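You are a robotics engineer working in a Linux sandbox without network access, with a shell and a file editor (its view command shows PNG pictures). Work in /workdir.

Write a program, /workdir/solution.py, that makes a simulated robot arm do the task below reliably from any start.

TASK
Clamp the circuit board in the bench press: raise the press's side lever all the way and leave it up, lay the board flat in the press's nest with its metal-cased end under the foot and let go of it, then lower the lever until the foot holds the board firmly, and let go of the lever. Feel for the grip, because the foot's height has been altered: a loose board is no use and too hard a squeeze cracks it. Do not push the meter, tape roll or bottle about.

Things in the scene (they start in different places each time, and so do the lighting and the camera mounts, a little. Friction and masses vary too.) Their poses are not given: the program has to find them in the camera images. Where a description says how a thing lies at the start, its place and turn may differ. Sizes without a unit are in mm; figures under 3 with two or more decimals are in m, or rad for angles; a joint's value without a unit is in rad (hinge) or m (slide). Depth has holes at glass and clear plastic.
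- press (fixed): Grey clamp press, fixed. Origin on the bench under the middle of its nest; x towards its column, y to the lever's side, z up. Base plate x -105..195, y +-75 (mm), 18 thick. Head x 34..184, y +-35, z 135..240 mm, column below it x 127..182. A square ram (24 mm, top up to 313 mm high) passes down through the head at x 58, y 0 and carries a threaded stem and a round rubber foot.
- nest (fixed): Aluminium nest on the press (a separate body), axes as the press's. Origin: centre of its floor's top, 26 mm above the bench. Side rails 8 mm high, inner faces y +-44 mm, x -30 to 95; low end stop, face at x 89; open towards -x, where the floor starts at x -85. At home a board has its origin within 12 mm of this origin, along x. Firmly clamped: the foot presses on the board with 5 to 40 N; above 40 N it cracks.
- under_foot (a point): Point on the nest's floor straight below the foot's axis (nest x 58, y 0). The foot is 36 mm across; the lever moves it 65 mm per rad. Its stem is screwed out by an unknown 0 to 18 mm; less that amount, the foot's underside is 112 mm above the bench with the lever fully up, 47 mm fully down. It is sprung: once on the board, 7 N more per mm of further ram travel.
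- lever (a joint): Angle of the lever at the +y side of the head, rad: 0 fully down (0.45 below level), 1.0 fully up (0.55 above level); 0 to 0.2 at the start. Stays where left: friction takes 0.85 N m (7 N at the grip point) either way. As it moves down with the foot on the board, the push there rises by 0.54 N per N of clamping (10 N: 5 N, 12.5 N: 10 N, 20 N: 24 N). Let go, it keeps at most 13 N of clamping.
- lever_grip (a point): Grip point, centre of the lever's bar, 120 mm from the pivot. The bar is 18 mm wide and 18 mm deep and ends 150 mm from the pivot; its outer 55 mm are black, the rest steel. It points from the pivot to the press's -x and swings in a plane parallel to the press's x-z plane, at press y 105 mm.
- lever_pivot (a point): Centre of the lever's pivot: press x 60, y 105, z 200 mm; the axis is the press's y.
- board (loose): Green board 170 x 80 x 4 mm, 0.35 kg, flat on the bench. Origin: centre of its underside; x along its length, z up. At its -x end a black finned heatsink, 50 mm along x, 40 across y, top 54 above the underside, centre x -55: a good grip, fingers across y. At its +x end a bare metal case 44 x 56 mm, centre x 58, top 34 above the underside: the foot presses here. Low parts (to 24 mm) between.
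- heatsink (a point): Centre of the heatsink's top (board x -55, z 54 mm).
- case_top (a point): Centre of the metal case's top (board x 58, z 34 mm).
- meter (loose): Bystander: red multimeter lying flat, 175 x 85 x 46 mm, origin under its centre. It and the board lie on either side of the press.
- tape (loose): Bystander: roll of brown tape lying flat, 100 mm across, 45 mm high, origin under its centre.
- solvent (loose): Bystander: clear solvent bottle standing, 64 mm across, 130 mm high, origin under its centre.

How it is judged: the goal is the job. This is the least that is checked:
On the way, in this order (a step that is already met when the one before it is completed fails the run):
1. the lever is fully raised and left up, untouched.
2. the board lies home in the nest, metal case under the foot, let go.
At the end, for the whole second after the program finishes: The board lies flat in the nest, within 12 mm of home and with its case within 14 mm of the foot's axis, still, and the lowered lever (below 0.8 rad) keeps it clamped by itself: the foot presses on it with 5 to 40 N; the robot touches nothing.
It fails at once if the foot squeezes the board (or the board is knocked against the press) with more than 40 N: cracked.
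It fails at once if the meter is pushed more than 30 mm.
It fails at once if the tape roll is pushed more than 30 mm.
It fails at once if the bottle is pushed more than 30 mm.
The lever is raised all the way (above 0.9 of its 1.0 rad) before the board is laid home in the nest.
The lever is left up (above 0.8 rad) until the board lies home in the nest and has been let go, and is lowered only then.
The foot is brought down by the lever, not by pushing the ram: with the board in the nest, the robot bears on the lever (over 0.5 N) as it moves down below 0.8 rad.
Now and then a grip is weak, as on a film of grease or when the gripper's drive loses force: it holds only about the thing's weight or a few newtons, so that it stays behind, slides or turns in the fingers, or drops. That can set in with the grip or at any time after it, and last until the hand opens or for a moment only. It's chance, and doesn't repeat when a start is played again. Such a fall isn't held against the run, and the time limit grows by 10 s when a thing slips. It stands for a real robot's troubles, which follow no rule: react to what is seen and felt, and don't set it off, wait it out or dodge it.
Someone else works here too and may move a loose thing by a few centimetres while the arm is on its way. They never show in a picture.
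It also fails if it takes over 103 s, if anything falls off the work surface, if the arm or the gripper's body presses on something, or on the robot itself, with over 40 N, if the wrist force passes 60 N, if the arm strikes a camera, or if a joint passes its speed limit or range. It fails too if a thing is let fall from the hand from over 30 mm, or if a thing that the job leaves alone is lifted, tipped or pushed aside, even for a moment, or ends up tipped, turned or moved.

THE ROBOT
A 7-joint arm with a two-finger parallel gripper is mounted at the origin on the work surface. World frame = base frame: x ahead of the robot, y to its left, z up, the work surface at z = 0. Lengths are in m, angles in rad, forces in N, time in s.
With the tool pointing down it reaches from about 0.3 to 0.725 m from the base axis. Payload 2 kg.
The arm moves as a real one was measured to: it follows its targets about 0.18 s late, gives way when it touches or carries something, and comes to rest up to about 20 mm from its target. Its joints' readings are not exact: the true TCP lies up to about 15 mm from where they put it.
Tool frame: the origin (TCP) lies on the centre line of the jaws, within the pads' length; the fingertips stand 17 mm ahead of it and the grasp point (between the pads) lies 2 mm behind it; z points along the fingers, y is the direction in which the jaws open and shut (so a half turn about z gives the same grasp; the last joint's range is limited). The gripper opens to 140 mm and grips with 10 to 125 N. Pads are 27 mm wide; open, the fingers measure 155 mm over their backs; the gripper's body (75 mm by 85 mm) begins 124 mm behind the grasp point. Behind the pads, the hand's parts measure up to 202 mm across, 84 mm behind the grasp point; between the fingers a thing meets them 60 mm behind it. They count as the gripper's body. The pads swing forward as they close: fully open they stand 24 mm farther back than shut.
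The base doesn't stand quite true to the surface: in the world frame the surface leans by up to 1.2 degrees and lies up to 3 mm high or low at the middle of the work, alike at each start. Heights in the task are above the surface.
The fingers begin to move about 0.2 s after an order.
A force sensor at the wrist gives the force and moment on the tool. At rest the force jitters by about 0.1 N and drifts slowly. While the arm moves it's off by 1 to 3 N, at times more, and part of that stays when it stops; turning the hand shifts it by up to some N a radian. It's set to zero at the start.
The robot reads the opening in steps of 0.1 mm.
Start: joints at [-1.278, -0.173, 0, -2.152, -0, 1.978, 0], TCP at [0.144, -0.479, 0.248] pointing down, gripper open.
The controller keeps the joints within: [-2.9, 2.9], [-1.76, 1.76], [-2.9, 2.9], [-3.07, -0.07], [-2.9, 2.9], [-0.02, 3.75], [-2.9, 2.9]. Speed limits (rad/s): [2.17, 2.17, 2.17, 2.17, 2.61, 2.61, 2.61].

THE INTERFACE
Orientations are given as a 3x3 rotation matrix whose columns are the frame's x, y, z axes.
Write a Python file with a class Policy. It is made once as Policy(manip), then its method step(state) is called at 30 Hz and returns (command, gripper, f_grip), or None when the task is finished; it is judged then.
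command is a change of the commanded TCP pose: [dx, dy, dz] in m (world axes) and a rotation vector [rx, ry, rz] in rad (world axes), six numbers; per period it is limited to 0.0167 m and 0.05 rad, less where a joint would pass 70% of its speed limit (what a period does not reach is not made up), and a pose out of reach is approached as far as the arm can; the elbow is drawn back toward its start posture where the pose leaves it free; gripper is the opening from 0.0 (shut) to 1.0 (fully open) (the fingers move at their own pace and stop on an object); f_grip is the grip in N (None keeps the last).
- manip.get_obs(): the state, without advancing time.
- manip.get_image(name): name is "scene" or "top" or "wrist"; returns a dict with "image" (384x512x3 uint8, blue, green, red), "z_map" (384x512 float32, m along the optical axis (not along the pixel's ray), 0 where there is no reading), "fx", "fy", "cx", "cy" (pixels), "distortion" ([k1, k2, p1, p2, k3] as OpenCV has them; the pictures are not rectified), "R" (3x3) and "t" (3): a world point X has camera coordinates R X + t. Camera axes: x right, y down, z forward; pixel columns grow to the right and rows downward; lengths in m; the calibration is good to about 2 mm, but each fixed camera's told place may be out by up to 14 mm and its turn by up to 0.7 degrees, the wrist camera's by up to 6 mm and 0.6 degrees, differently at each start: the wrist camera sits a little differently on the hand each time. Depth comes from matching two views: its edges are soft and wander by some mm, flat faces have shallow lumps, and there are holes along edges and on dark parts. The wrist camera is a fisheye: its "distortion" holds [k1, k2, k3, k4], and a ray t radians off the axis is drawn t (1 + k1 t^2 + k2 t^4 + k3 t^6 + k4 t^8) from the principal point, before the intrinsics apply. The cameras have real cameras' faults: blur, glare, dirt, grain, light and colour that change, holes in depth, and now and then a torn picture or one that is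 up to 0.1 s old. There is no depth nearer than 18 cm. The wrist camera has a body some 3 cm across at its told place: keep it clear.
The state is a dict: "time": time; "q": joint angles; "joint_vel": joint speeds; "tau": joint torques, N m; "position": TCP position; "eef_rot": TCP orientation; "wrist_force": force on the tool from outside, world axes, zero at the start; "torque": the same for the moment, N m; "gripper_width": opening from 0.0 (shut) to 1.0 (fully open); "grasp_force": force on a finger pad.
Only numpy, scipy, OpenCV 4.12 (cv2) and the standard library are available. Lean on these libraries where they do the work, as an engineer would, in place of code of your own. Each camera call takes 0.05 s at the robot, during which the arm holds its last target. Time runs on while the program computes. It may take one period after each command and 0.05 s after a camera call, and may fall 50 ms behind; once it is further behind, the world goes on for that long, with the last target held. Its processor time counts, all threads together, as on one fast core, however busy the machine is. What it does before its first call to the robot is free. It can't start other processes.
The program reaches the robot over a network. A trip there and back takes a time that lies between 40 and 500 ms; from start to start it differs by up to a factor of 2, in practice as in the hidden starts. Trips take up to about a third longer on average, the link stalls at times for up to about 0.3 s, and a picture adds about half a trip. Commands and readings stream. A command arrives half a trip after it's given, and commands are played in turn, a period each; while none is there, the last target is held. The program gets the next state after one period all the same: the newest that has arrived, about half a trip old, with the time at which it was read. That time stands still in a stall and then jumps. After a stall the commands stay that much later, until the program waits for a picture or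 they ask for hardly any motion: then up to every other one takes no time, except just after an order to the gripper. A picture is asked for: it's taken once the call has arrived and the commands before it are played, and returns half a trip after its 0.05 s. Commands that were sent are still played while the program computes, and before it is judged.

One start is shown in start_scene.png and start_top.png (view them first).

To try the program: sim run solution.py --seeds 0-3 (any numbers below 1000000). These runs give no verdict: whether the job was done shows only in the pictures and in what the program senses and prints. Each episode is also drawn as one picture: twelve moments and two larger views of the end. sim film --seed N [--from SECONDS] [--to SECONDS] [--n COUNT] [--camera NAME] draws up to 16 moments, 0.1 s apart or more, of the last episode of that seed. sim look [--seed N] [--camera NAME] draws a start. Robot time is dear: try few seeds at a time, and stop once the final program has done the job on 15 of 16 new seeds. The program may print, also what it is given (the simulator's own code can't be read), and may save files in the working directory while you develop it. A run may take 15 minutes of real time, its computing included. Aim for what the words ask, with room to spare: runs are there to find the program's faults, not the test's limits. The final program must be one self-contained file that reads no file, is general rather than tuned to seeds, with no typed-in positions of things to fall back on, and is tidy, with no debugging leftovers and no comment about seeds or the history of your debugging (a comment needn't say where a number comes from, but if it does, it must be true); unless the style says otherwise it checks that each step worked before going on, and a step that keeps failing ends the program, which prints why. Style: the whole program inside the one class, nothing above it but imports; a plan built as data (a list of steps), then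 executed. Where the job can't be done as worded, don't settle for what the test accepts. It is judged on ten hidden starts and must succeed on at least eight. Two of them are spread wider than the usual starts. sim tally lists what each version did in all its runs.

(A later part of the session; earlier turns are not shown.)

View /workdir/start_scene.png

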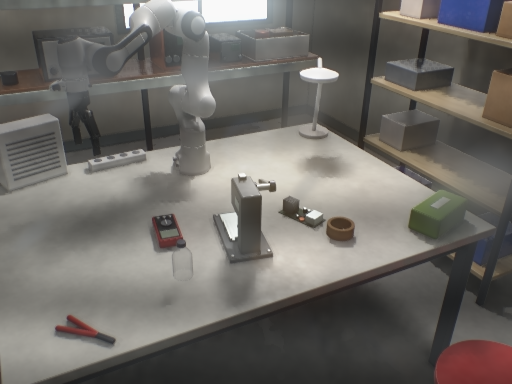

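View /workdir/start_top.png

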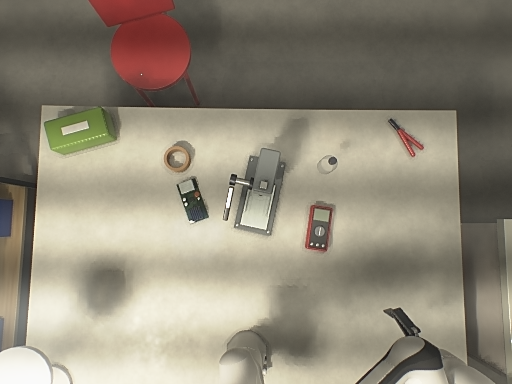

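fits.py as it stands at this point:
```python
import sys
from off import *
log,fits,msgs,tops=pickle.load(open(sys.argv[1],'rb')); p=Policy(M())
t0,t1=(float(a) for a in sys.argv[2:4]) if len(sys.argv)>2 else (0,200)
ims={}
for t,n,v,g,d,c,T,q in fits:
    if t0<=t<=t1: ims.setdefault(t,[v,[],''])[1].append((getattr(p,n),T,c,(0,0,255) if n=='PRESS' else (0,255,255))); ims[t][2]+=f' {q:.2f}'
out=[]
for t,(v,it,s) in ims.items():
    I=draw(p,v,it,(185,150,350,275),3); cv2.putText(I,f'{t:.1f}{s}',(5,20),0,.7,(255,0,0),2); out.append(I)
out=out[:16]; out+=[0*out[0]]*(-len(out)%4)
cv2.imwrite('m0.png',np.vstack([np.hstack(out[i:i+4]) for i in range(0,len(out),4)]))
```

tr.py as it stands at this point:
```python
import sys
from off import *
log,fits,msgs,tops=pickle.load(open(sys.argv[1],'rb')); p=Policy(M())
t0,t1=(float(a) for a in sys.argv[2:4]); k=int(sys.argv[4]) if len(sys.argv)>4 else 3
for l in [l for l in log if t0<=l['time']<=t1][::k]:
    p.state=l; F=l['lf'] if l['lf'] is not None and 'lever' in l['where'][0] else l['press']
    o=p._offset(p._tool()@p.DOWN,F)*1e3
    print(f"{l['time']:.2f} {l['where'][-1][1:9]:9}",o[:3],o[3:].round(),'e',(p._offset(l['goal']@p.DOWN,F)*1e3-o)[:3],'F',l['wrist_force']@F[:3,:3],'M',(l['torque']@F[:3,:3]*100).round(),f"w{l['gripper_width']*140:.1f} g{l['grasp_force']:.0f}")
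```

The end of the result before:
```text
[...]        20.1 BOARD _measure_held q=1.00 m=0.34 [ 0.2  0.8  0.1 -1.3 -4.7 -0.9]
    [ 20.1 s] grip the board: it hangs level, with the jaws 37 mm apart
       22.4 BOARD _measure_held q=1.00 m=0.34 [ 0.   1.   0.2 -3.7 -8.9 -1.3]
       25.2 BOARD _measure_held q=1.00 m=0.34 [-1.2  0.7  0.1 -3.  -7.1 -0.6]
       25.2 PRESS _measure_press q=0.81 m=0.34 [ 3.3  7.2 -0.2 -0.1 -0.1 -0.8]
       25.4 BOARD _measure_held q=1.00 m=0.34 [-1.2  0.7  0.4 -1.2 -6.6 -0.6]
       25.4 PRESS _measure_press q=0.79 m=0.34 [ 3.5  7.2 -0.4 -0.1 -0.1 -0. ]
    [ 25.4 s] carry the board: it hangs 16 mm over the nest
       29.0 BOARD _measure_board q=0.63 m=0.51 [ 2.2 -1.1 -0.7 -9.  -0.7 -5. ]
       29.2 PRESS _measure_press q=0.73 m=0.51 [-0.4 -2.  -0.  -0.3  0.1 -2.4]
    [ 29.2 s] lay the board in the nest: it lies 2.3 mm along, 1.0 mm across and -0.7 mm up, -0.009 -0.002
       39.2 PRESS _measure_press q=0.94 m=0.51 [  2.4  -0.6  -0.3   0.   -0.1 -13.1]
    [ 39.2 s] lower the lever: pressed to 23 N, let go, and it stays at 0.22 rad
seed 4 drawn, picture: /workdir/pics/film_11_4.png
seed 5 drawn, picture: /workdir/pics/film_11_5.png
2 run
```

```bash
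cd /workdir; python3 fits.py data/d_13962550.pkl 21 50; python3 tr.py data/d_13962550.pkl 29.5 48 5;  python3 tr.py data/d_13962553.pkl 31 39 4; sim film --seed 4 --from 36 --to 47 --n 12
```

View /workdir/m0.png

```text
29.94 move      [-60.   -3.2  81.4] [-8.  3. 14.] e [-0.1  0.3 -1.2] F [ 0.2 -0.2 -4.4] M [-2. 15.  0.] w37.7 g80
30.12 wait      [-60.   -3.3  81.4] [-8.  3. 14.] e [ 4.1  3.2 -3.8] F [ 0.1 -0.1 -4.5] M [-0. 16.  1.] w37.7 g80
30.27 wait      [-59.3  -3.1  81.1] [-8.  3.  9.] e [ 3.4  3.1 -3.6] F [ 0.2  0.3 -4.2] M [-1. 17.  0.] w37.7 g80
30.45 wait      [-57.4  -2.5  79.7] [-8.  4.  5.] e [ 1.5  2.4 -2.1] F [ 0.8  0.4 -4.4] M [ 1. 13. -0.] w37.7 g80
30.62 settle    [-56.7  -2.4  78.6] [-9.  5.  4.] e [ 0.8  2.3 -1.1] F [ 0.3  0.5 -4.2] M [ 1. 15.  0.] w37.7 g80
30.77 settle    [-56.5  -2.4  78.5] [-10.   5.   4.] e [ 0.6  2.3 -1. ] F [ 0.3  0.6 -4.2] M [ 2. 14. -0.] w37.7 g80
30.95 settle    [-56.4  -2.5  78.6] [-10.   5.   4.] e [ 0.5  2.4 -1. ] F [ 0.3  0.6 -4.2] M [ 2. 14. -0.] w37.7 g80
31.12 settle    [-56.4  -2.5  78.5] [-11.   5.   3.] e [ 0.5  2.4 -0.9] F [ 0.2  0.5 -4.4] M [ 1. 15.  1.] w37.7 g80
31.28 settle    [-56.4  -2.6  78.5] [-11.   5.   3.] e [ 0.5  2.5 -0.9] F [ 0.3  0.4 -4.3] M [ 2. 14.  1.] w37.7 g80
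31.43 settle    [-56.4  -2.7  78.5] [-12.   4.   2.] e [ 0.5  2.6 -0.9] F [ 0.2  0.3 -4.3] M [ 1. 14.  1.] w37.7 g80
31.61 settle    [-56.3  -2.8  78.5] [-12.   4.   2.] e [ 0.4  2.7 -0.9] F [ 0.2  0.2 -4.3] M [ 1. 15.  1.] w37.7 g80
31.76 settle    [-56.3  -2.8  78.5] [-12.   4.   2.] e [ 0.4  2.7 -0.9] F [ 0.2  0.2 -4.3] M [-2. 16.  1.] w37.7 g80
31.95 settle    [-56.6  -2.2  78.4] [-10.   5.  -0.] e [ 0.7  2.2 -0.9] F [ 0.4 -0.1 -4.1] M [-1. 15.  1.] w37.7 g80
32.12 settle    [-56.4  -1.3  78.4] [-7.  5. -3.] e [ 0.5  1.2 -0.9] F [-0.2 -0.3 -4.3] M [-2. 17.  1.] w37.7 g80
32.27 settle    [-55.9  -0.5  78.3] [-5.  3. -5.] e [ 0.   0.4 -0.8] F [ 0.1 -0.1 -4.3] M [-1. 15. -0.] w37.7 g80
32.45 settle    [-55.3   0.3  78.1] [-2.  2. -7.] e [-0.6 -0.4 -0.5] F [ 0.1  0.3 -4.6] M [-1. 16.  1.] w37.7 g80
32.62 feel_dow  [-54.9   0.7  77.9] [-1.  1. -8.] e [-1.  -0.8 -3. ] F [ 0.2  0.1 -4.2] M [-2. 15. -1.] w37.7 g80
32.78 feel_dow  [-54.6   0.9  77.8] [-0.  0. -8.] e [-1.3 -0.9 -6.2] F [ 0.1  0.2 -3.9] M [-3. 18. -1.] w37.7 g80
32.94 feel_dow  [-54.    1.1  76.5] [ 0. -1. -9.] e [-1.9 -1.2 -8.2] F [ 0.1 -0.5 -4. ] M [-4. 16.  0.] w37.7 g80
33.12 feel_dow  [-53.5   1.4  73.2] [ 0. -1. -9.] e [-2.4 -1.5 -8.3] F [ 0.2 -0.  -4. ] M [-3. 16.  0.] w37.7 g80
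33.28 feel_dow  [-53.4   1.4  69.5] [ 0. -0. -9.] e [-2.5 -1.5 -7.9] F [ 0.5 -0.1 -3.9] M [-3. 16. -0.] w37.7 g80
33.45 feel_dow  [-54.    1.2  65.9] [-0.  0. -9.] e [-1.9 -1.2 -7.6] F [ 0.7  0.1 -4. ] M [-2. 17.  0.] w37.7 g80
33.62 feel_dow  [-53.5   1.3  64.4] [ 1. -3. -9.] e [-2.4 -1.4 -9.5] F [-0.  -0.3 -0.7] M [-0. 33.  2.] w37.7 g81
33.78 jaws      [-53.1   1.5  64.3] [ 2. -4. -9.] e [-0.1 -0.   0. ] F [-0.  -0.5  1.6] M [ 0. 53.  3.] w37.7 g81
33.84 jaws      [-53.    1.6  64.3] [ 2. -5. -9.] e [-0.2 -0.1  0.1] F [-0.2 -0.4  2.1] M [ 1. 60.  5.] w37.7 g81
34.12 jaws      [-52.6   1.8  64.3] [  3.  -6. -11.] e [-0.6 -0.4  0. ] F [ 0.5  0.2 -0.6] M [-8.  8. -1.] w45.6 g0
34.28 move      [-50.6   2.6  65.5] [  6. -12. -11.] e [-2.5 -1.2 -0.6] F [0.4 0.  0.2] M [-5. -0.  0.] w81.0 g0
34.44 move      [-50.4   2.7  65.7] [  6. -13. -11.] e [-2.  -0.9 15. ] F [ 0.5  0.1 -0. ] M [-4.  1.  0.] w81.2 g0
34.62 move      [-50.4   2.6  65.7] [  6. -13. -11.] e [-0.9 -0.3 38.3] F [0.4 0.2 0.2] M [-5.  1. -0.] w81.2 g0
34.77 move      [-50.1   2.7  66.1] [  6. -14. -11.] e [-0.5 -0.1 49.9] F [ 0.1 -0.  -0.8] M [-7.  5.  1.] w81.2 g0
34.95 wait      [-44.6   4.7  75.2] [ 12. -30. -11.] e [-6.  -2.1 40.8] F [ 0.6  0.2 -1.1] M [-6.  1.  1.] w81.2 g0
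35.12 wait      [-40.2   6.   96.4] [ 16. -41. -11.] e [-10.4  -3.4  19.6] F [ 0.7  0.4 -0. ] M [-5.  3.  1.] w81.2 g0
35.28 move      [-42.2   9.  115.1] [ 20. -48.  -7.] e [-12.6  -4.1  -0.1] F [0.9 0.1 1.1] M [-6.  4.  1.] w81.2 g0
35.94 move      [-42.6   8.8 119.9] [ 20. -50.  -7.] e [-30.8  -4.1  -4.8] F [ 0.3  0.1 -0.1] M [-7.  9.  1.] w81.2 g0
36.12 move      [-44.6   8.7 119. ] [ 18. -45.  -6.] e [-63.   -4.1  -3.9] F [0.9 0.2 0.5] M [-8.  1. -1.] w81.2 g0
36.29 move      [-57.8   8.6 113. ] [ 11. -30.   4.] e [-85.4  -4.2   2.3] F [2.1 0.5 0.8] M [ -5. -13.   1.] w81.2 g0
36.46 move      [-89.    8.  108.2] [  1. -10.  10.] e [-77.1  -3.7   7.1] F [ 0.9  0.2 -0.3] M [-4. -7. -0.] w81.2 g0
36.62 move      [-124.9    8.1  109.2] [-6. -0. 13.] e [-43.6  -1.2  11.2] F [-0.1  0.4  0.2] M [-1.  3.  1.] w81.2 g0
36.78 move      [-153.9    6.3  112.6] [-9. -1. 16.] e [-14.6  14.5  34.7] F [-0.7  0.6  0.1] M [ 1. 17.  0.] w81.2 g0
36.96 move      [-162.4    6.1  119.5] [ -6. -15.  13.] e [-6.1 36.2 69.1] F [ 0.5 -0.9 -1.1] M [-16.   6.   1.] w65.1 g0
37.12 move      [-160.9   19.9  137. ] [  6. -54.   7.] e [-7.5 46.3 97.8] F [ 1.1 -1.7 -2.1] M [-16.   7.  -0.] w25.5 g0
37.27 move      [-160.7   42.   168.8] [  10. -116.    9.] e [ -7.7  45.7 107.4] F [-0.6 -0.  -0.8] M [-7. 22.  0.] w0.0 g0
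37.27 move      [-160.7   42.   168.8] [  10. -116.    9.] e [ -7.7  59.6 134.2] F [-0.6 -0.  -0.8] M [-7. 22.  0.] w0.0 g0
37.61 move      [-167.6   83.4  251.7] [  19. -253.   17.] e [ 1.8 20.8 56.3] F [-1.1  1.   1.5] M [ 9. 56.  5.] w0.0 g0
37.78 move      [-164.7   86.5  266.2] [  13. -287.   15.] e [23.4 17.8 41.8] F [ 1.2 -0.8 -0.4] M [-18.  58.  -3.] w0.0 g0
37.95 move      [-164.   101.6  290.4] [  12. -329.   15.] e [62.9  2.9 17.5] F [0.3 0.8 1.1] M [ 2. 62.  3.] w0.0 g0
38.12 move      [-163.9  109.5  304.8] [  14. -353.   19.] e [105.6  -4.7   2.9] F [-0.5  0.2  0.8] M [-2. 78.  3.] w0.0 g0
38.29 move      [-151.2  104.6  308.2] [   8. -360.   12.] e [125.2   0.4  -0.5] F [-1.1  0.1 -0.1] M [-4. 89. -0.] w0.0 g0
38.46 move      [-120.3   98.6  310.1] [   1. -358.   -7.] e [103.7   6.4  -2.8] F [-1.1  0.7  0.3] M [-5. 83. -1.] w0.0 g0
38.62 move      [-77.9  97.2 309.6] [   0. -353.  -12.] e [55.3  7.8 -8.5] F [ 0.4 -0.3  0.1] M [-3. 67.  0.] w0.0 g0
38.79 wait      [-51.7  99.1 314.4] [  -4. -339.  -17.] e [-12.   -3.4  -5.8] F [-0.6  1.2  1. ] M [13. 60.  6.] w-0.0 g0
38.95 wait      [-26.2  99.4 309. ] [  -1. -346.  -20.] e [-37.6  -3.7  -0.4] F [ 1.9 -0.5  0.3] M [-4. 51. -1.] w-0.0 g0
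39.12 wait      [-21.5 100.  297. ] [  -7. -336.  -19.] e [-42.2  -4.3  11.6] F [ 2.2  0.  -1.1] M [-3. 57. -1.] w0.0 g0
39.29 move      [-40.3 105.4 299.6] [  -4. -339.   -1.] e [-22.6  -5.7   9.8] F [ 0.5  1.1 -0.5] M [-0. 50.  0.] w20.2 g0
39.45 move      [-53.2 103.9 308.3] [  -3. -348.    4.] e [1.2 0.6 5.8] F [-0.6  0.3  0.4] M [ 0. 78.  2.] w59.9 g0
39.62 move      [-57.2 101.4 310. ] [  -3. -351.    5.] e [11.5  5.8  6.8] F [0.4 0.5 0.1] M [-1. 72.  1.] w63.0 g0
39.79 wait      [-66.4  95.4 306.5] [  -9. -289.  -14.] e [20.7 11.9 10.3] F [-2.   0.6 -2. ] M [-4. 85. -1.] w83.3 g0
39.96 wait      [-68.   91.3 315.9] [ -10. -149.  -14.] e [22.2 16.   0.9] F [-0.6 -0.6  1.4] M [-10.  42.  -0.] w125.0 g0
40.11 move      [-50.9  94.8 321. ] [ -5. -64. -14.] e [ 7.  12.  -4.6] F [ 1.5 -0.2  1.4] M [-5. -6.  0.] w140.0 g0
40.68 move      [-36.8 104.2 311.4] [-10. -28. -12.] e [2.5 2.  2.1] F [0.7 0.3 0.4] M [0. 2. 1.] w140.0 g0
40.88 move      [-36.4 105.4 311.8] [ -8. -31. -10.] e [15.5 -0.1 -2.4] F [ 0.3 -0.4 -0.4] M [-6. 20. -2.] w140.0 g0
41.03 move      [-17.2 110.3 311.7] [  -2. -129.    3.] e [ 0.8 -5.3 -4.2] F [1.  0.4 0.7] M [-1.  6.  0.] w140.0 g0
41.21 move      [ -3.2 112.8 308. ] [  -7. -276.    5.] e [-19.2  -7.8  -6.6] F [ 0.4  0.2 -0.7] M [ 2. 46.  2.] w140.0 g0
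41.36 wait      [-10.1 111.4 303.5] [  -9. -326.   10.] e [-12.7  -6.4  -2.5] F [ 0.7 -0.   0.3] M [ 1. 74.  2.] w140.0 g0
41.53 wait      [-18.1 107.2 300. ] [  -9. -336.   11.] e [-4.7 -2.2  1. ] F [ 0.6 -0.3 -0.1] M [-6. 70.  0.] w101.1 g0
41.70 settle    [-20.3 105.7 298.4] [  -9. -336.   12.] e [-2.4 -0.7  2.6] F [ 0.5 -0.2 -0.1] M [-4. 69.  0.] w59.3 g0
41.87 settle    [-20.3 105.6 298.1] [  -9. -337.   12.] e [-2.4 -0.6  2.9] F [ 0.8 -0.1  0.1] M [-2. 66.  1.] w17.6 g0
42.04 settle    [-19.9 105.9 298.2] [  -8. -338.   11.] e [-2.8 -0.9  2.7] F [ 0.4 -0.1  0.2] M [-2. 70.  1.] w0.0 g0
42.19 settle    [-19.8 105.9 298.5] [  -6. -341.    8.] e [-2.9 -0.9  2.5] F [ 0.5 -0.1  0.3] M [-3. 69.  0.] w0.0 g0
42.38 lower_le  [-20.4 105.7 299.4] [  -4. -345.    4.] e [-2.4 -0.7  1.7] F [0.3 0.  0.3] M [-3. 69.  2.] w0.0 g0
42.54 lower_le  [-21.4 105.5 300.4] [  -2. -348.    1.] e [-6.2 -0.5 -5.7] F [0.8 0.4 0.1] M [-2. 71.  1.] w0.0 g0
42.71 lower_le  [-22.7 105.2 300.8] [  -1. -351.   -0.] e [ -9.8  -0.2 -12.5] F [ 0.9 -0.   0.6] M [-3. 68.  0.] w0.0 g0
42.88 lower_le  [-25.7 105.3 296.8] [  -0. -352.   -1.] e [-11.3  -0.3 -15.1] F [0.9 0.2 0.3] M [-4. 69.  2.] w0.0 g0
43.03 lower_le  [-28.5 105.6 292.2] [  -0. -357.   -1.] e [-12.5  -0.6 -17.5] F [ 0.8 -0.3  3.4] M [-23.  23.  -6.] w0.0 g2
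43.21 lower_le  [-29.  105.5 292.2] [   5. -370.   -1.] e [-16.2  -0.5 -24.3] F [ 2.3 -0.3  4. ] M [-13. -37.  -2.] w-0.0 g2
43.38 lower_le  [-30.6 105.5 290.3] [   8. -378.   -2.] e [-18.4  -0.5 -29.4] F [ 2.4 -0.2  5.8] M [-13. -41.  -3.] w-0.0 g3
43.53 lower_le  [-34.3 105.7 284.8] [   9. -380.   -2.] e [-17.4  -0.7 -31.5] F [ 2.4 -0.5  5.6] M [-14. -35.  -3.] w-0.0 g3
43.71 lower_le  [-38.9 105.9 276.7] [   9. -378.   -2.] e [-14.5  -0.9 -31.5] F [2.  0.2 4.9] M [-10. -24.  -1.] w-0.0 g3
43.88 lower_le  [-42.6 106.1 268.6] [   9. -377.   -2.] e [-11.9  -1.1 -31.6] F [ 1.8 -0.2  4.6] M [ -6. -12.  -1.] w-0.0 g3
44.02 lower_le  [-45.3 106.2 261.7] [   9. -376.   -2.] e [-10.2  -1.2 -32.7] F [1.4 0.3 5.2] M [ 1. -5.  2.] w-0.0 g3
44.19 lower_le  [-47.8 106.3 253.8] [  11. -377.   -2.] e [ -7.7  -1.3 -32. ] F [1.4 0.1 5.6] M [13. -6.  7.] w-0.0 g3
44.37 lower_le  [-49.6 106.4 246.8] [  13. -380.   -2.] e [ -5.5  -1.4 -31. ] F [1.4 1.2 4.9] M [ 30. -16.  11.] w-0.0 g2
44.54 lower_le  [-50.8 106.4 240.6] [  16. -383.   -1.] e [ -3.8  -1.4 -29.7] F [1.4 1.  5.3] M [ 35. -14.  14.] w-0.0 g2
44.70 lower_le  [-51.5 106.6 235. ] [  16. -383.   -1.] e [ -2.5  -1.6 -28.6] F [1.2 1.2 4.8] M [32. -4. 13.] w-0.0 g2
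44.88 lower_le  [-51.9 106.7 229.2] [  15. -381.   -1.] e [ -1.2  -1.7 -27.2] F [0.9 1.  4.8] M [26. -0. 10.] w-0.0 g2
45.03 lower_le  [-52.  106.9 224.5] [  13. -380.   -0.] e [ -0.3  -1.9 -26.9] F [0.9 1.1 5. ] M [18.  0.  8.] w-0.0 g2
45.20 lower_le  [-51.9 107.  220.7] [  12. -380.   -0.] e [  0.4  -2.  -27.5] F [-1.2  0.1  7.9] M [ 0. 32.  2.] w-0.0 g4
45.38 lower_le  [-51.9 107.  220.1] [  12. -381.   -1.] e [  0.9  -2.  -31.1] F [-2.3 -0.4  9.9] M [-5. 58.  2.] w0.0 g5
45.54 lower_le  [-51.9 107.  219.1] [  12. -384.   -1.] e [  1.4  -2.  -33.4] F [-3.4 -0.4 11.9] M [-13.  74.  -2.] w0.0 g6
45.71 lower_le  [-51.9 107.  218.1] [  13. -386.   -1.] e [  1.8  -2.  -34.7] F [-4.7 -0.4 13.8] M [-22.  93.  -5.] w0.0 g7
45.88 lower_le  [-51.9 107.  217.3] [  13. -388.   -2.] e [  2.1  -2.  -35.4] F [-5.6 -1.  15.4] M [-30. 107.  -9.] w0.0 g8
46.03 lower_le  [-51.9 107.  216.9] [  13. -389.   -2.] e [  2.2  -2.  -34.9] F [-6.3 -1.1 16.1] M [-37. 114.  -9.] w0.0 g8
46.20 lower_le  [-51.9 107.  216.6] [  13. -390.   -2.] e [  2.3  -2.  -34.7] F [-6.7 -1.2 16.3] M [-39. 116. -11.] w0.0 g9
46.36 move      [-51.9 107.  216.6] [  13. -391.   -1.] e [  2.1  -2.  -29.9] F [-6.7 -1.3 16.3] M [-42. 117. -11.] w0.0 g9
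46.54 move      [-51.9 107.1 216.6] [  13. -391.   -1.] e [  1.6  -2.1 -14.5] F [-6.6 -1.4 16.2] M [-45. 116. -13.] w0.0 g8
46.71 move      [-51.9 107.1 216.8] [  13. -391.   -1.] e [ 0.9 -2.1  4.4] F [-5.3 -1.  13.2] M [-34. 108. -10.] w0.0 g7
46.87 move      [-51.8 107.2 217.2] [  13. -391.   -1.] e [ 0.3 -2.2 19.3] F [-2.6  0.3  5.3] M [  0. 115.   3.] w-0.0 g3
47.04 move      [-51.4 106.5 219.1] [  12. -389.   -6.] e [-0.4 -1.5 22.4] F [ 0.3 -0.1 -1. ] M [-3. 86.  1.] w-0.0 g0
47.20 move      [-49.  104.7 228.1] [   7. -387.  -17.] e [-6.3  0.9 19.6] F [ 0.5 -0.4 -0. ] M [-4. 77. -0.] w-0.0 g0
47.27 move      [-48.3 104.7 233. ] [   7. -388.  -19.] e [-11.9   1.7  23.4] F [ 0.4 -0.1  0.6] M [-3. 75. -0.] w-0.0 g0
47.53 wait      [-59.7  99.8 244.4] [   4. -300.  -22.] e [-2.2  7.  15.2] F [-0.5 -0.2 -0. ] M [-6. 73. -1.] w32.7 g0
47.71 wait      [-67.7  95.  254.5] [   4. -191.  -24.] e [ 5.7 11.7  5.1] F [-0.2 -0.3 -0.7] M [-9. 50. -1.] w76.5 g0
47.85 wait      [-70.2  94.8 263.4] [  6. -90. -23.] e [ 8.2 11.9 -3.9] F [0.9 0.1 1.3] M [-9. 21. -2.] w112.0 g0
31.02 move      [-158.3   83.7  261.2] [   0. -274.   19.] e [-9.2 20.3 47.1] F [ 0.1 -0.2  1.6] M [-2. 56.  2.] w0.0 g0
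31.15 move      [-161.3   97.7  290.4] [   4. -328.   18.] e [ 3.4  6.3 17.8] F [-0.4  0.6  2.2] M [ 0. 69.  5.] w0.0 g0
31.28 move      [-163.3  105.   305.7] [   9. -357.   18.] e [30.  -0.9  2.5] F [-0.8 -0.1  1. ] M [-3. 78.  4.] w0.0 g0
31.42 move      [-162.   105.1  308.3] [   7. -362.   18.] e [61.6 -0.6 -0.2] F [-0.9  0.1 -0.3] M [-9. 83.  2.] w0.0 g0
31.54 move      [-153.5  103.6  308.5] [   2. -360.   18.] e [87.6  1.1 -0.5] F [-2.  -1.1  0.4] M [-10.  95.   2.] w0.0 g0
31.68 move      [-127.8  103.4  310.9] [   4. -365.   14.] e [91.3  1.5 -2.9] F [-0.6 -1.  -0.8] M [-9. 86.  2.] w0.0 g0
31.82 move      [-95.  103.2 311.4] [   5. -365.    4.] e [76.5  1.8 -3.5] F [-0.2 -0.4  0.1] M [-10.  74.  -2.] w0.0 g0
31.95 move      [-61.8 103.5 309.2] [   5. -357.   -5.] e [44.5  1.5 -2.6] F [ 1.8 -0.2 -0.5] M [-9. 65.  1.] w0.0 g0
32.08 move      [-36.  104.6 304.9] [   5. -346.  -11.] e [13.7  0.4 -3.5] F [ 0.8 -0.8 -0.3] M [-11.  57.   1.] w0.0 g0
32.22 wait      [-23.1 105.8 300. ] [   5. -336.  -13.] e [ 0.5 -0.8  1. ] F [1.6 0.2 0.1] M [-5. 53.  1.] w0.0 g0
32.35 wait      [-21.7 106.  296.7] [   4. -331.  -12.] e [-0.9 -1.   4.3] F [-0.1 -0.4 -0.8] M [-8. 73.  2.] w0.0 g0
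32.47 wait      [-21.7 105.8 296.9] [   3. -332.  -12.] e [-1.  -0.8  4.2] F [-0.1 -0.6  0.2] M [-10.  67.   1.] w0.0 g0
32.61 settle    [-21.6 105.6 296.9] [   2. -332.  -11.] e [-1.  -0.6  4.1] F [-0.1 -0.6  0.1] M [-9. 69.  0.] w0.0 g0
32.75 settle    [-21.6 105.5 296.9] [   1. -332.  -10.] e [-1.1 -0.5  4.1] F [-0.3 -0.7 -0.1] M [-9. 70.  2.] w0.0 g0
32.88 settle    [-21.5 105.5 297.1] [  -0. -333.   -8.] e [-1.1 -0.5  3.9] F [-0.2 -0.8 -0.3] M [-10.  71.   2.] w0.0 g0
33.02 settle    [-21.4 105.8 298.1] [  -1. -336.   -6.] e [-1.2 -0.8  2.9] F [-0.2 -0.3 -0.1] M [-7. 70.  1.] w0.0 g0
33.14 lower_le  [-21.2 105.9 299.7] [  -2. -339.   -4.] e [-4.5 -0.9 -2.4] F [ 0.1 -0.7 -0.2] M [-10.  69.   2.] w0.0 g0
33.28 lower_le  [-20.9 106.  301.4] [  -2. -343.   -3.] e [-8.6 -1.  -9.2] F [ 0.5 -0.3  0.3] M [-7. 68. -0.] w0.0 g0
33.42 lower_le  [-21.9 106.1 300.4] [  -1. -345.   -1.] e [-11.5  -1.1 -13.3] F [-0.3 -1.   0.2] M [-8. 68.  1.] w0.0 g0
33.55 lower_le  [-24.9 106.2 295.6] [  -2. -344.    2.] e [-11.9  -1.2 -14. ] F [-0.4 -0.8  0.2] M [-9. 71.  1.] w0.0 g0
33.68 lower_le  [-28.2 106.3 290.2] [  -2. -345.    6.] e [-11.6  -1.3 -14.2] F [-1.  -1.2  5. ] M [-25.  54.  -4.] w0.0 g2
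33.82 lower_le  [-28.6 106.3 290.2] [  -1. -357.    9.] e [-14.5  -1.3 -19.6] F [ 1.1 -0.8  4.1] M [-11.   2.  -1.] w-0.0 g2
33.94 lower_le  [-29.  106.4 290.1] [   1. -367.   12.] e [-17.5  -1.4 -25.1] F [ 1.3 -0.7  5.7] M [-12. -25.  -2.] w-0.0 g3
34.08 lower_le  [-30.6 106.5 288.3] [   3. -375.   15.] e [-16.4  -1.5 -24.8] F [ 1.3 -0.2  5.8] M [ -7. -32.  -0.] w-0.0 g3
34.22 lower_le  [-33.2 106.6 284.6] [   3. -376.   17.] e [-16.3  -1.6 -27.1] F [ 1.5 -0.3  5.2] M [ -5. -31.   2.] w-0.0 g3
34.35 lower_le  [-35.4 106.7 281. ] [   3. -375.   19.] e [-16.2  -1.7 -29.6] F [ 1.3 -0.2  4.7] M [ -2. -26.   1.] w-0.0 g2
34.48 lower_le  [-37.1 106.8 278. ] [   3. -374.   21.] e [-16.6  -1.8 -32.6] F [ 0.9 -0.2  5.5] M [-1. -9.  2.] w-0.0 g3
34.61 lower_le  [-39.1 106.9 274.1] [   3. -373.   21.] e [-16.1  -1.9 -35.1] F [ 0.4 -0.2  5.9] M [-1.  3.  3.] w-0.0 g3
34.75 lower_le  [-42.  107.1 267.9] [   3. -372.   21.] e [-13.9  -2.1 -35.4] F [ 0.  -0.4  5.8] M [ 1. 11.  5.] w-0.0 g3
34.88 lower_le  [-44.7 107.3 261.2] [   2. -371.   21.] e [-11.5  -2.3 -35.3] F [-0.2 -0.   5.8] M [ 4. 18.  4.] w-0.0 g3
35.00 lower_le  [-46.7 107.4 255.3] [   3. -370.   21.] e [ -9.5  -2.4 -35.2] F [-0.2  0.5  5. ] M [13. 21.  7.] w-0.0 g3
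35.14 lower_le  [-48.6 107.6 248.6] [   3. -371.   21.] e [ -7.   -2.6 -33.6] F [0.  0.7 5. ] M [22. 17.  9.] w-0.0 g3
35.28 lower_le  [-50.  107.7 242.8] [   4. -374.   21.] e [ -5.   -2.7 -32. ] F [0.3 0.5 4.6] M [32. 11. 13.] w-0.0 g2
35.41 lower_le  [-50.8 107.8 238.2] [   5. -376.   21.] e [ -3.6  -2.8 -31.1] F [0.3 1.4 5.2] M [38. 15. 15.] w-0.0 g2
35.55 lower_le  [-51.5 107.9 233.1] [   5. -376.   21.] e [ -2.2  -2.9 -29.6] F [-0.5  0.7  5. ] M [39. 28. 17.] w-0.0 g3
35.68 lower_le  [-51.8 108.  228.4] [   5. -375.   21.] e [ -1.1  -3.  -28.3] F [-0.9  0.9  5. ] M [42. 41. 17.] w-0.0 g2
35.82 lower_le  [-52.  108.1 224. ] [   5. -373.   21.] e [ -0.2  -3.1 -27.4] F [-1.   0.9  4.8] M [44. 52. 18.] w-0.0 g2
35.94 lower_le  [-52.  108.2 220.2] [   4. -371.   21.] e [  0.6  -3.2 -27.1] F [-1.1  1.2  5. ] M [45. 59. 18.] w-0.0 g2
36.08 lower_le  [-51.8 108.3 216.3] [   4. -370.   21.] e [  1.4  -3.3 -26.7] F [-1.   1.6  4.5] M [43. 63. 17.] w-0.0 g2
36.21 lower_le  [-51.6 108.3 212.4] [   3. -369.   21.] e [  2.1  -3.3 -26.2] F [-1.4  1.1  4.9] M [43. 73. 18.] w-0.0 g2
36.35 lower_le  [-51.2 108.4 208.4] [   3. -368.   21.] e [  2.9  -3.4 -25.6] F [-2.9  0.9  6.3] M [42. 97. 17.] w-0.0 g3
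36.48 lower_le  [-51.  108.4 207. ] [   2. -368.   21.] e [  3.5  -3.4 -27.6] F [-4.5  0.9  8.9] M [ 36. 132.  16.] w-0.0 g5
36.61 lower_le  [-51.  108.5 206.7] [   2. -369.   21.] e [  4.1  -3.5 -29.9] F [-5.3  0.6  9.8] M [ 36. 147.  17.] w-0.0 g5
36.75 lower_le  [-50.9 108.5 205.6] [   2. -371.   21.] e [  4.6  -3.5 -31.1] F [-6.9  0.6 11.6] M [ 32. 173.  16.] w-0.0 g6
36.87 lower_le  [-50.8 108.5 204.8] [   2. -372.   21.] e [  5.   -3.5 -31.7] F [-8.   0.5 13. ] M [ 29. 191.  15.] w-0.0 g7
37.01 lower_le  [-50.7 108.6 204.1] [   1. -373.   20.] e [  5.2  -3.6 -31.6] F [-8.9  0.4 14.3] M [ 24. 208.  14.] w0.0 g8
37.15 lower_le  [-50.7 108.6 203.6] [   1. -374.   20.] e [  5.2  -3.6 -31. ] F [-9.7  0.4 15. ] M [ 24. 221.  14.] w0.0 g9
37.19 lower_le  [-50.7 108.6 203.4] [   1. -375.   20.] e [  5.2  -3.6 -30.9] F [-9.8  0.3 15.5] M [ 22. 223.  12.] w0.0 g9
37.19 move      [-50.7 108.6 203.4] [   1. -375.   20.] e [  4.8  -3.6 -28. ] F [-9.8  0.3 15.5] M [ 22. 223.  12.] w0.0 g9
37.55 move      [-50.6 108.6 203.2] [   0. -375.   21.] e [  3.3  -3.6 -17.3] F [-10.3   0.1  15.8] M [ 20. 233.  12.] w0.0 g9
37.68 move      [-50.6 108.6 203.2] [   0. -375.   21.] e [ 1.3 -3.6 -2.7] F [-10.2   0.2  15.8] M [ 15. 230.  11.] w0.0 g9
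37.82 move      [-50.6 108.6 203.3] [   1. -375.   20.] e [-0.7 -3.6 11.7] F [-9.   0.1 13.6] M [ 12. 216.  10.] w0.0 g8
37.94 move      [-50.5 108.7 203.6] [   2. -375.   20.] e [-2.3 -3.7 22. ] F [-6.   0.4  6.7] M [ 21. 190.  14.] w-0.0 g4
38.08 move      [-50.5 108.6 204.2] [   3. -375.   19.] e [-2.9 -3.5 24.4] F [-2.   1.1  0.3] M [ 31. 122.  15.] w-0.0 g1
38.21 move      [-49.3 106.5 209.5] [   1. -372.   13.] e [-6.4 -0.8 23.3] F [-0.2 -0.9 -0.8] M [-10.  82.   2.] w0.0 g0
38.35 move      [-47.8 104.4 220. ] [  -2. -374.    8.] e [-11.4   2.3  19.5] F [ 0.9 -0.8  0.1] M [-10.  72.  -0.] w0.0 g0
38.48 move      [-50.9 102.5 226.1] [  -8. -360.    4.] e [-11.2   5.   18.6] F [-0.2 -1.  -0.3] M [-8. 74.  2.] w0.9 g0
38.60 wait      [-61.8  99.4 230.3] [ -15. -292.   -1.] e [-0.7  8.2 15.3] F [-0.6 -1.6 -1.1] M [-9. 75.  1.] w28.6 g0
38.75 wait      [-72.9  97.3 244. ] [ -16. -164.   -0.] e [10.5 10.3  1.6] F [-1.5 -0.9  0.3] M [-8. 46.  1.] w66.1 g0
38.87 wait      [-70.9  97.9 253.1] [-13. -88.   1.] e [ 8.4  9.7 -7.5] F [-0.3 -0.8  1.3] M [-8. 17.  0.] w95.2 g0
picture: /workdir/pics/part_0_4.png
```

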